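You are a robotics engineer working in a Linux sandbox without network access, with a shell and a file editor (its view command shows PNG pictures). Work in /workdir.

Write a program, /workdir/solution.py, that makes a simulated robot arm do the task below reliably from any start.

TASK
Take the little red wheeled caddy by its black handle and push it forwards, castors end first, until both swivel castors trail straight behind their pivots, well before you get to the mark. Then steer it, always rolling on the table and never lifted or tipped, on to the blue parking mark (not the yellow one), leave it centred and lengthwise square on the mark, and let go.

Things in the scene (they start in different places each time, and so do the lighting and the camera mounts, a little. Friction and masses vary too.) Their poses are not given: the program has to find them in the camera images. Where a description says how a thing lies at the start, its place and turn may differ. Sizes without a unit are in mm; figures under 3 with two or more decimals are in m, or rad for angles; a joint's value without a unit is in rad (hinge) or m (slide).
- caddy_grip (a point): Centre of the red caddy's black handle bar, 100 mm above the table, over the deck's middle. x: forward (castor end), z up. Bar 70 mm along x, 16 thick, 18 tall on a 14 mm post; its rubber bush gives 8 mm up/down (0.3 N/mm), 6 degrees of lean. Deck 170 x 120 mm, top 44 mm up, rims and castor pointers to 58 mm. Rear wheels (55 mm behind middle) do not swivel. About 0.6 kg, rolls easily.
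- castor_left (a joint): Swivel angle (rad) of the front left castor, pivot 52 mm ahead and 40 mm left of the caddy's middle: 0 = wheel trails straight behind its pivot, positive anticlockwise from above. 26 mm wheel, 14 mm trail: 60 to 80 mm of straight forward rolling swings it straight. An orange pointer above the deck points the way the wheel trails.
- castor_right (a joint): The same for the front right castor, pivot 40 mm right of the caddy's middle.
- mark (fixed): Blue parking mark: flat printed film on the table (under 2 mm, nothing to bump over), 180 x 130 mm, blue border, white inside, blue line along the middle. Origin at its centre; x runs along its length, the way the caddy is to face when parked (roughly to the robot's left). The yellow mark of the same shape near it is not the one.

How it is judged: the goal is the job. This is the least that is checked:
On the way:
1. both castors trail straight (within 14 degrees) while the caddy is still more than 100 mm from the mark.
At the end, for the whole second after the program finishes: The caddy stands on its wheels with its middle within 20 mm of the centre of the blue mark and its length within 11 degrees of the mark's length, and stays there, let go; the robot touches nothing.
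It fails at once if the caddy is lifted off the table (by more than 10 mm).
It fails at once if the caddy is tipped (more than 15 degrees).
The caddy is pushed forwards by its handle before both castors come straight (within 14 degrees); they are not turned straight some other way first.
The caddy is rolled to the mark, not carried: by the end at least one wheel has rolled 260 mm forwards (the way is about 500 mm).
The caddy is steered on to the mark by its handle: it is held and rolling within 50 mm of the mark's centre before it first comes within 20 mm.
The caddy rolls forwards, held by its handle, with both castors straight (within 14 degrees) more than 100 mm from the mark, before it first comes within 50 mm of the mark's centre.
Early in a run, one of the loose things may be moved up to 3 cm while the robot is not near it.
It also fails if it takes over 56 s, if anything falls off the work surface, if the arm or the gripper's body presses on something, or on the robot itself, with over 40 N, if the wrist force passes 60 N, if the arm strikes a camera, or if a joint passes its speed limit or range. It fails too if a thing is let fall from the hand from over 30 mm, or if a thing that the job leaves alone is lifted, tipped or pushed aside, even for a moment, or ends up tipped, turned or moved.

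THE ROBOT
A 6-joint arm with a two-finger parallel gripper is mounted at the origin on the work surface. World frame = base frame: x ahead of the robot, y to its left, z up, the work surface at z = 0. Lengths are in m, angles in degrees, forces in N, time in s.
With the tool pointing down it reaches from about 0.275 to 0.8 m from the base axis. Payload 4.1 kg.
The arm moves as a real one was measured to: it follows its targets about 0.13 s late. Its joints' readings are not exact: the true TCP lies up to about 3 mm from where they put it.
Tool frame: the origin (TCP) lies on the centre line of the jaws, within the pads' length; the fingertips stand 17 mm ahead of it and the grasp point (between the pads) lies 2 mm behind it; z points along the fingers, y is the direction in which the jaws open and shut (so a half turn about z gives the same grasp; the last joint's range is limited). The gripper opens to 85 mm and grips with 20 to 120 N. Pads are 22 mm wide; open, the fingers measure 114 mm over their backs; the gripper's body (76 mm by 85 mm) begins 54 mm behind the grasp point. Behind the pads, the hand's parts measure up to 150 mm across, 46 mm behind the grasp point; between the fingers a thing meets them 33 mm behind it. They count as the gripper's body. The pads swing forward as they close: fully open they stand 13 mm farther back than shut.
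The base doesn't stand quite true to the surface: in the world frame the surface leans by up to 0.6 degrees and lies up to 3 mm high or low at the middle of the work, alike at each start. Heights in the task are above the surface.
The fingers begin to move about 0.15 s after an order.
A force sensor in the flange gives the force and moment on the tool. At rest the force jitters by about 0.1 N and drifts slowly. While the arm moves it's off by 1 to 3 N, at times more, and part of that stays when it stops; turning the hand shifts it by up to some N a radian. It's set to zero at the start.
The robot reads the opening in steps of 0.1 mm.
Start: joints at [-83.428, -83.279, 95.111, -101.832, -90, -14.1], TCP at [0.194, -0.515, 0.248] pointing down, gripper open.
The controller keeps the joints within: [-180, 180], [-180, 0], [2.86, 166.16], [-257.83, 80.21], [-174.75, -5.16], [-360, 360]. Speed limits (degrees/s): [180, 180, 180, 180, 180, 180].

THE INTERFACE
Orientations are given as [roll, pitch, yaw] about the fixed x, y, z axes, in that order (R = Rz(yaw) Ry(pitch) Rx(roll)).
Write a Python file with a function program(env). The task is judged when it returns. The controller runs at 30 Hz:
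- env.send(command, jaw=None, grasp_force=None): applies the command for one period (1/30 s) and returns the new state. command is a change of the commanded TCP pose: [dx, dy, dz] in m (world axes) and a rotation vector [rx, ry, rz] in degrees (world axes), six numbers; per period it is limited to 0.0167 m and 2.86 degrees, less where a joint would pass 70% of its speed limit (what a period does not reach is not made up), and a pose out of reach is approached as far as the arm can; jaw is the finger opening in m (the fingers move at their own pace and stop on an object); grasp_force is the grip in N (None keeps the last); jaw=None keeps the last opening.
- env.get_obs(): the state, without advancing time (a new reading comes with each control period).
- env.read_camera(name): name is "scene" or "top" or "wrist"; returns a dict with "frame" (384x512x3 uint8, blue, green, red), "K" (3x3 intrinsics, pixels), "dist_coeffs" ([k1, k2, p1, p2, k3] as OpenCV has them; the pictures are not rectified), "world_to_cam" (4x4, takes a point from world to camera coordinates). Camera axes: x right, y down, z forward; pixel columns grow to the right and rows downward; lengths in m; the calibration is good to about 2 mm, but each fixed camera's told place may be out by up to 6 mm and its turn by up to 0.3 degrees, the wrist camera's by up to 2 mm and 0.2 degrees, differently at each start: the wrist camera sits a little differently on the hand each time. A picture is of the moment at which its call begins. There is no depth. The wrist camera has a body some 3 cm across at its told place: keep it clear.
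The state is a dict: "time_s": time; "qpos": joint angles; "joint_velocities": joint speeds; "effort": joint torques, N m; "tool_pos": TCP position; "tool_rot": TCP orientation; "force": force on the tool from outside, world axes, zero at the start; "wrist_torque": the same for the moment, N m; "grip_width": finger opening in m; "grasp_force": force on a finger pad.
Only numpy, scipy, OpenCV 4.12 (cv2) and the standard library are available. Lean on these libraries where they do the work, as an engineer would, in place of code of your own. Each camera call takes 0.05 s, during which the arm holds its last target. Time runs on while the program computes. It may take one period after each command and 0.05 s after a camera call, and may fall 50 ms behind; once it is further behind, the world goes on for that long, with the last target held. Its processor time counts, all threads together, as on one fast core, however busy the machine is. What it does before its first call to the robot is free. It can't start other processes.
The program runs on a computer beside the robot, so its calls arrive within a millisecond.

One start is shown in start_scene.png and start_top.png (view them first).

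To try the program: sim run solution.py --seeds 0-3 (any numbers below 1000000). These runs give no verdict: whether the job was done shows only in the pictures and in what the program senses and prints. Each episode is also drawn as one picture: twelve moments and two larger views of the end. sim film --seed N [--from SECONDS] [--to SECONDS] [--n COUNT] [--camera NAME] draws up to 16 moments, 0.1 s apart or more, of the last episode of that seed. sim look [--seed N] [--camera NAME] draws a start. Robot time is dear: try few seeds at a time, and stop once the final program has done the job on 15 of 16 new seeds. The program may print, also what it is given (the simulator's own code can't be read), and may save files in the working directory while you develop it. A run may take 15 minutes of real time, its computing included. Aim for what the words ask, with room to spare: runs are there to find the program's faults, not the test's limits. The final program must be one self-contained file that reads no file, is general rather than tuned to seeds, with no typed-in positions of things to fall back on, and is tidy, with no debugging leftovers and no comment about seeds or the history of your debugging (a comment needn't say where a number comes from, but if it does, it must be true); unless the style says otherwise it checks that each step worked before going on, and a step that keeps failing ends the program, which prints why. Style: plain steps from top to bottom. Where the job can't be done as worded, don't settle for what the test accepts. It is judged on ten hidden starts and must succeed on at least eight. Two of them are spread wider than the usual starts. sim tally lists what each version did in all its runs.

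View /workdir/start_scene.png

View /workdir/start_top.png

```bash
cd /workdir; ls -la; sim --help; sim run --help; sim look --help; sim film --help; nproc
```

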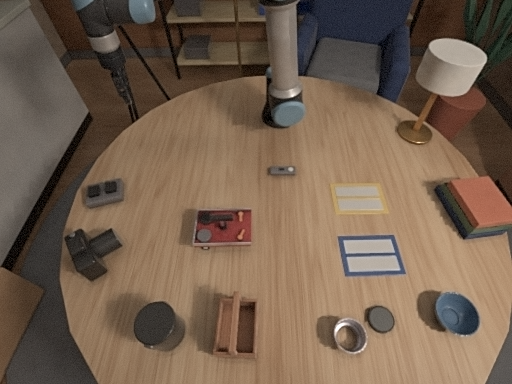

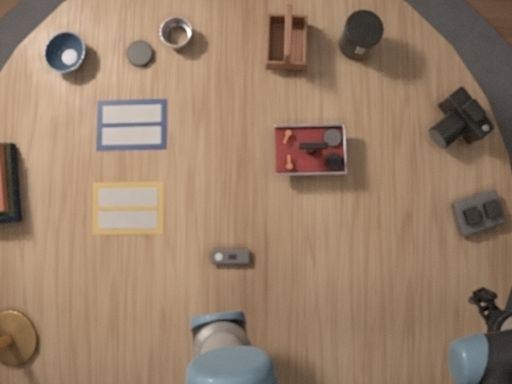

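```text
total 532
drwxr-xr-x  3 agent agent   4096 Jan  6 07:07 .
drwxr-xr-x 23 root  root    4096 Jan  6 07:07 ..
drwxr-xr-x  2 agent agent   4096 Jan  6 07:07 pics
-rw-r--r--  1 agent agent 293745 Jan  1  1970 start_scene.png
-rw-r--r--  1 agent agent 234384 Jan  1  1970 start_top.png
usage: sim [-h] {run,look,film,tally} ...

positional arguments:
  {run,look,film,tally}

options:
  -h, --help            show this help message and exit
usage: sim run [-h] [--seeds SEEDS] [--film] program

positional arguments:
  program

options:
  -h, --help     show this help message and exit
  --seeds SEEDS
  --film
usage: sim look [-h] [--seed SEED] [--camera CAMERA]

options:
  -h, --help       show this help message and exit
  --seed SEED
  --camera CAMERA
usage: sim film [-h] [--seed SEED] [--from START] [--to STOP] [--n N]
                [--camera CAMERA]

options:
  -h, --help       show this help message and exit
  --seed SEED
  --from START
  --to STOP
  --n N
  --camera CAMERA
4
```

```bash
cd /workdir; for s in 1 2 3 4 5 6; do sim look --seed $s --camera top; done; sim look --seed 1 --camera wrist; ls pics
cat > probe.py <<'E'
import numpy as np, pickle, time
def program(env):
    o=env.get_obs(); print(o)
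    d={n:env.read_camera(n) for n in ("scene","top","wrist")}
    np.set_printoptions(precision=4,suppress=True)
    for n,c in d.items():
        print(n,c['K'],c['dist_coeffs'],c['world_to_cam'],np.linalg.inv(c['world_to_cam'])[:3,3],sep='\n')
    pickle.dump((o,d),open('p_%d.pkl'%(time.time()*1000),'wb'))
E
sim run probe.py --seeds 0
```

```text
picture: /workdir/pics/look_1.png
picture: /workdir/pics/look_2.png
picture: /workdir/pics/look_3.png
picture: /workdir/pics/look_4.png
picture: /workdir/pics/look_5.png
picture: /workdir/pics/look_6.png
picture: /workdir/pics/look_7.png
look_1.png
look_2.png
look_3.png
look_4.png
look_5.png
look_6.png
look_7.png
seed 0: ran (1.45 s)
  peaks (forces smoothed over 0.04 s; joint_speed as a share of its limit): {'wrist_N': 0.02, 'joint_speed': 0.0}
  printed:
    {'time_s': 0.0, 'qpos': array([ -83.42861373,  -83.27941552,   95.11145236, -101.83155975,
            -90.00021046,  -14.1009497 ]), 'joint_velocities': array([ 0.06053095, -0.06436394, -0.21883568, -0.0384457 , -0.18739843,
            0.01281907]), 'effort': array([-1.62366959e-01, -2.78475244e+01, -2.27079823e+01, -2.52541945e+00,
           -4.92189580e-03,  1.39627636e-03]), 'tool_pos': array([ 0.19416219, -0.51456626,  0.24830186]), 'tool_rot': array([ 1.79999912e+02,  5.13988903e-04, -6.93276640e+01]), 'force': array([0., 0., 0.]), 'wrist_torque': array([-4.54392508e-05, -6.39344776e-04,  3.86746304e-04]), 'grasp_force': 0.0, 'grip_width': 0.085396}
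    scene
    [[283.1023   0.     260.881 ]
     [  0.     283.1023 190.8375]
     [  0.       0.       1.    ]]
    [-0.0408  0.      0.      0.      0.    ]
    [[-0.0488  0.9988  0.0101  0.0992]
     [ 0.8346  0.0463 -0.5489 -0.3592]
     [-0.5486 -0.0184 -0.8359  1.1959]
     [ 0.      0.      0.      1.    ]]
    [ 0.9608 -0.0604  0.8014]
    top
    [[510.5179   0.     267.8459]
     [  0.     510.5179 186.2656]
     [  0.       0.       1.    ]]
    [-0.1666  0.      0.      0.      0.    ]
    [[-0.0073 -1.     -0.0024 -0.0872]
     [-0.9948  0.0076 -0.1016  0.5066]
     [ 0.1017  0.0017 -0.9948  1.1749]
     [ 0.      0.      0.      1.    ]]
    [ 0.3839 -0.093   1.2201]
    wrist
    [[333.7611   0.     254.3479]
     [  0.     333.7611 191.539 ]
     [  0.       0.       1.    ]]
    [0.0062 0.     0.     0.     0.    ]
    [[-0.9355 -0.3534  0.0001  0.0088]
     [-0.3359  0.8893  0.3103  0.4824]
     [-0.1098  0.2902 -0.9506  0.5508]
     [ 0.      0.      0.      1.    ]]
    [ 0.2308 -0.5858  0.3739]
1 run
```

```bash
cd /workdir; python3 -c "
import cv2,numpy as np
I=[cv2.imread(f'pics/look_{i}.png') for i in range(1,8)]
print([i.shape for i in I])
cv2.imwrite('m.png',np.vstack([np.hstack(I[0:3]),np.hstack(I[3:6])]))
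t=cv2.imread('start_top.png')[100:200,250:375]
s=cv2.imread('start_scene.png')[180:280,160:285]
cv2.imwrite('z.png',cv2.resize(np.hstack([t,s]),None,fx=6,fy=6,interpolation=cv2.INTER_CUBIC))
"; ls . pics
```

View /workdir/m.png

View /workdir/z.png

View /workdir/pics/look_7.png

```text
[(384, 512, 3), (384, 512, 3), (384, 512, 3), (384, 512, 3), (384, 512, 3), (384, 512, 3), (384, 512, 3)]
.:
m.png
p_1799219340013.pkl
pics
probe.py
start_scene.png
start_top.png
z.png

pics:
look_1.png
look_2.png
look_3.png
look_4.png
look_5.png
look_6.png
look_7.png
```

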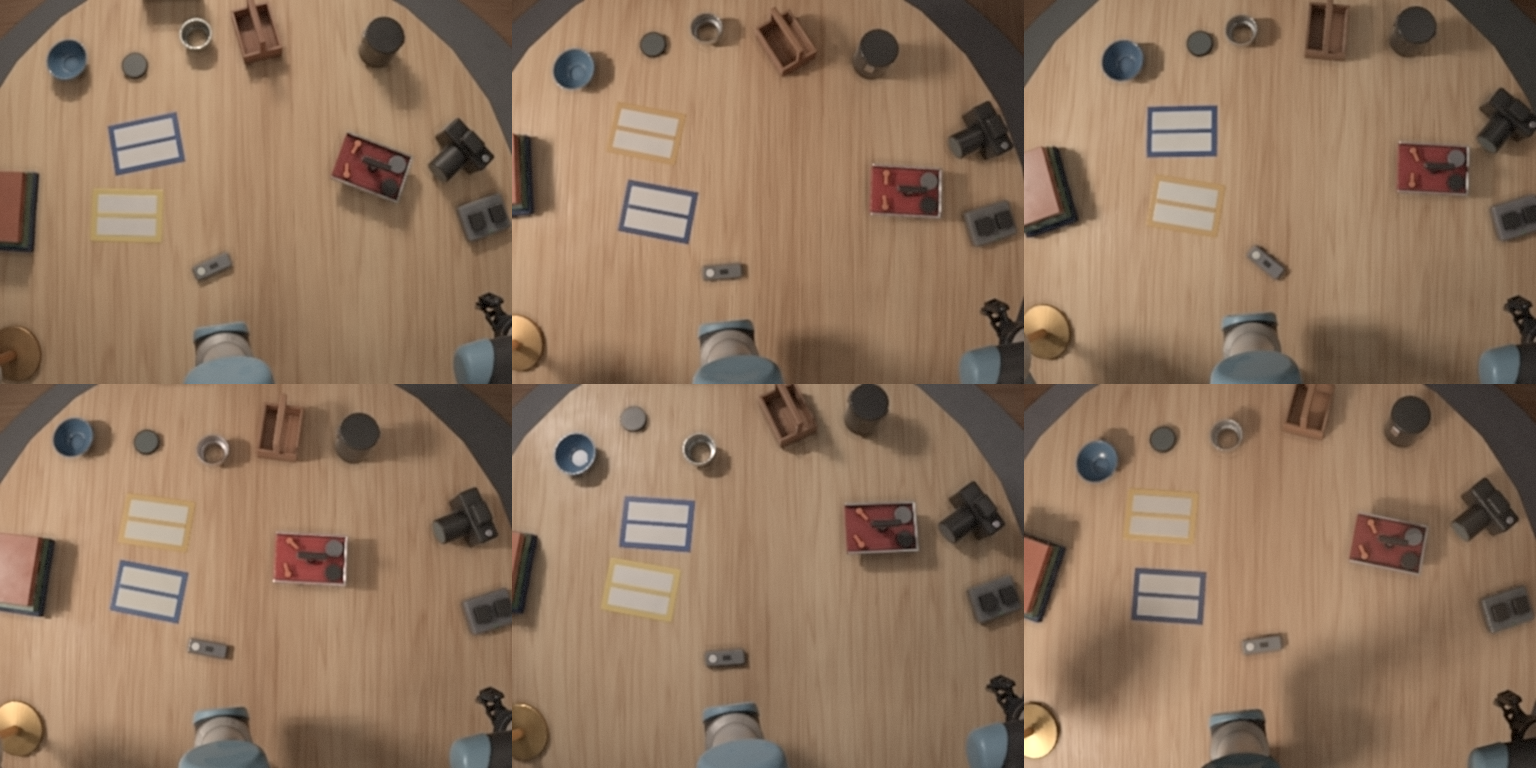

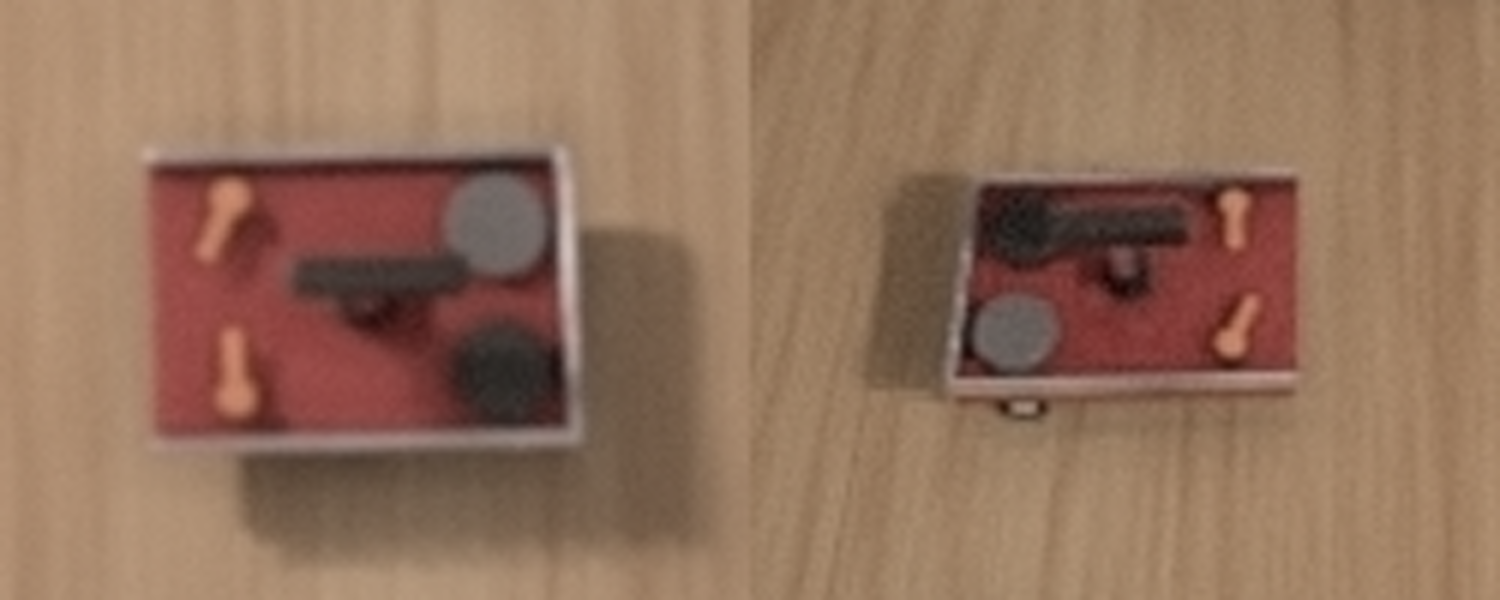

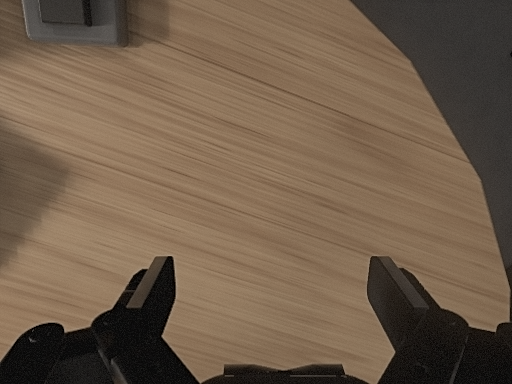

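```bash
cd /workdir; rm p_*.pkl; mkdir -p d; cat > common.py <<'E'
import cv2
import numpy as np
from scipy.spatial.transform import Rotation

DT=1/30
def unit(a): return np.array([np.cos(a),np.sin(a)])
def wrap(a): return (a+np.pi)%(2*np.pi)-np.pi
class Plan:
    def __init__(s,cam,z,lo,hi,res):
        s.lo=np.array(lo,float); s.res=res
        size=tuple(int(v) for v in (np.array(hi)-s.lo)/res)
        H=cam['world_to_cam'][:3]@np.array([[res,0,lo[0]],[0,res,lo[1]],[0,0,z],[0,0,1]])
        mx,my=cv2.initUndistortRectifyMap(cam['K'],np.asarray(cam['dist_coeffs'],float),np.linalg.inv(H),np.eye(3),size,cv2.CV_32FC1)
        s.img=cv2.remap(cam['frame'],mx,my,cv2.INTER_LINEAR)
        s.hsv=cv2.cvtColor(s.img,cv2.COLOR_BGR2HSV)
    def xy(s,p): return s.lo+np.asarray(p)*s.res
def rects(plan,mask):
    out=[]
    for c in cv2.findContours(mask,cv2.RETR_EXTERNAL,cv2.CHAIN_APPROX_SIMPLE)[0]:
        ctr,(w,h),a=cv2.minAreaRect(c)
        if w<h: w,h,a=h,w,a+90
        if w*plan.res>0.1: out.append((plan.xy(ctr),np.radians(a)%np.pi,w*plan.res,h*plan.res,cv2.contourArea(cv2.convexHull(c))/max(w*h,1)))
    return out
def red(p): return cv2.inRange(p.hsv,(0,115,30),(5,255,255))|cv2.inRange(p.hsv,(170,115,30),(180,255,255))
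def blue(p): return cv2.inRange(p.hsv,(95,40,30),(135,255,255))
class Arm:
    def __init__(s,env):
        s.env=env;o=env.get_obs();s.pose=np.r_[o['tool_pos'],np.radians(o['tool_rot'][2])]
    def step(s,p,**k):
        d=p-s.pose;s.pose=p.copy()
        return s.env.send([*d[:3],0,0,np.degrees(d[3])],**k)
    def wait(s,t,**k):
        for _ in range(round(t/DT)): o=s.step(s.pose,**k)
        return o
    def move(s,p,v=0.25):
        a=s.pose.copy();d=np.array(p)-a
        n=int(max(np.linalg.norm(d[:3])/v,abs(d[3])/0.85,0.5)/DT)+1
        for t in np.arange(1,n+1)/n: s.step(a+d*t*t*(3-2*t))
        return s.wait(0.4)
E
cat common.py > probe.py; cat >> probe.py <<'E'
import pickle,time
def program(env):
    L=[]
    def snap(tag):
        L.append((tag,env.get_obs(),{n:env.read_camera(n) for n in ('wrist','top','scene')}))
        o=L[-1][1];print(tag,round(o['time_s'],2),o['tool_pos'].round(4),(o['tool_pos']-arm.pose[:3]).round(4),o['tool_rot'].round(2),o['force'].round(2),o['grip_width'])
    arm=Arm(env); snap('start')
    top=L[0][2]['top']
    p=Plan(top,0,(0.2,-0.6),(0.85,0.5),0.002);M=rects(p,blue(p));print(M)
    m=min(M,key=lambda r:abs(r[2]-.18)+abs(r[3]-.13))
    p=Plan(top,0.044,(0.2,-0.6),(0.85,0.5),0.002);C=rects(p,red(p));print(C)
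    c=min(C,key=lambda r:abs(r[2]-.165)+abs(r[3]-.11))
    arm.move([*m[0],0.22,m[1]]);snap('mark')
    arm.move([*c[0],0.22,c[1]]);snap('caddy')
    arm.move([*c[0],0.15,c[1]]);snap('low')
    pickle.dump(L,open('d/a_%d.pkl'%(time.time()*1000),'wb'))
E
sim run probe.py --seeds 1-3
python3 -c "
import cv2,numpy as np,glob,pickle
cv2.imwrite('m.png',np.vstack([np.hstack([l[2]['wrist']['frame'] for l in pickle.load(open(f,'rb'))[1:]]) for f in sorted(glob.glob('d/a_*'))]))"
```

View /workdir/m.png

```text
seed 1: ran (9.37 s)
  peaks (forces smoothed over 0.04 s; joint_speed as a share of its limit): {'wrist_N': 1.14, 'joint_speed': 0.28}
  printed:
    start 0.0 [ 0.1942 -0.5146  0.2483] [0. 0. 0.] [180.    -0.   -69.33] [0. 0. 0.] 0.085396
    [(array([0.61798401, 0.22608801]), np.float64(1.7506498150886307), 0.16833120727539064, 0.11806439971923828, 0.8643487272749668)]
    [(array([ 0.5413793, -0.3245517]), np.float64(1.1902899955148822), 0.16044078063964845, 0.10621772766113281, 0.8921668624189515)]
    mark 4.05 [0.618  0.2261 0.22  ] [-0.  0. -0.] [180.    0.  100.3] [-4.7   7.36 -0.51] 0.085396
    caddy 6.83 [ 0.5414 -0.3245  0.22  ] [-0.  0. -0.] [-180.    -0.    68.2] [-1.26  8.06  0.07] 0.085396
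    low 7.92 [ 0.5414 -0.3246  0.15  ] [-0. -0.  0.] [-180.    -0.    68.2] [-1.45  7.18  0.8 ] 0.085396
seed 2: stopped at 0.15 s: the program stopped with an error, or used up its computing time (0.15 s)
  peaks (forces smoothed over 0.04 s; joint_speed as a share of its limit): {'wrist_N': 0.01, 'joint_speed': 0.0}
  printed:
    Traceback (most recent call last):
      File "/workdir/probe.py", line 49, in program
        m=min(M,key=lambda r:abs(r[2]-.18)+abs(r[3]-.13))
    ValueError: min() iterable argument is empty
    start 0.0 [ 0.1942 -0.5146  0.2483] [0. 0. 0.] [180.     0.   -69.33] [0. 0. 0.] 0.085396
    []
seed 3: ran (9.53 s)
  peaks (forces smoothed over 0.04 s; joint_speed as a share of its limit): {'wrist_N': 1.15, 'joint_speed': 0.28}
  printed:
    start 0.0 [ 0.1942 -0.5146  0.2483] [0. 0. 0.] [-180.     -0.    -69.33] [0. 0. 0.] 0.085396
    [(array([0.61954343, 0.21561072]), np.float64(1.6020361592938537), 0.16979211425781252, 0.12000392150878907, 0.9802843992244492)]
    [(array([ 0.5344635 , -0.39914365]), np.float64(1.5485777069784201), 0.1658701629638672, 0.10859540557861329, 0.9001407971207257)]
    mark 3.95 [0.6195 0.2156 0.22  ] [-0. -0. -0.] [-180.     -0.     91.79] [-2.31 -1.94 -1.2 ] 0.085396
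    caddy 7.0 [ 0.5345 -0.3991  0.22  ] [-0.  0. -0.] [180.    -0.    88.73] [-2.12 -1.44 -0.64] 0.085396
    low 8.08 [ 0.5345 -0.3991  0.15  ] [-0.  0. -0.] [-180.     -0.     88.73] [-1.68 -2.1  -0.62] 0.085396
seed 1 drawn, picture: /workdir/pics/film_4_1.png
seed 3 drawn, picture: /workdir/pics/film_4_3.png
3 run
```

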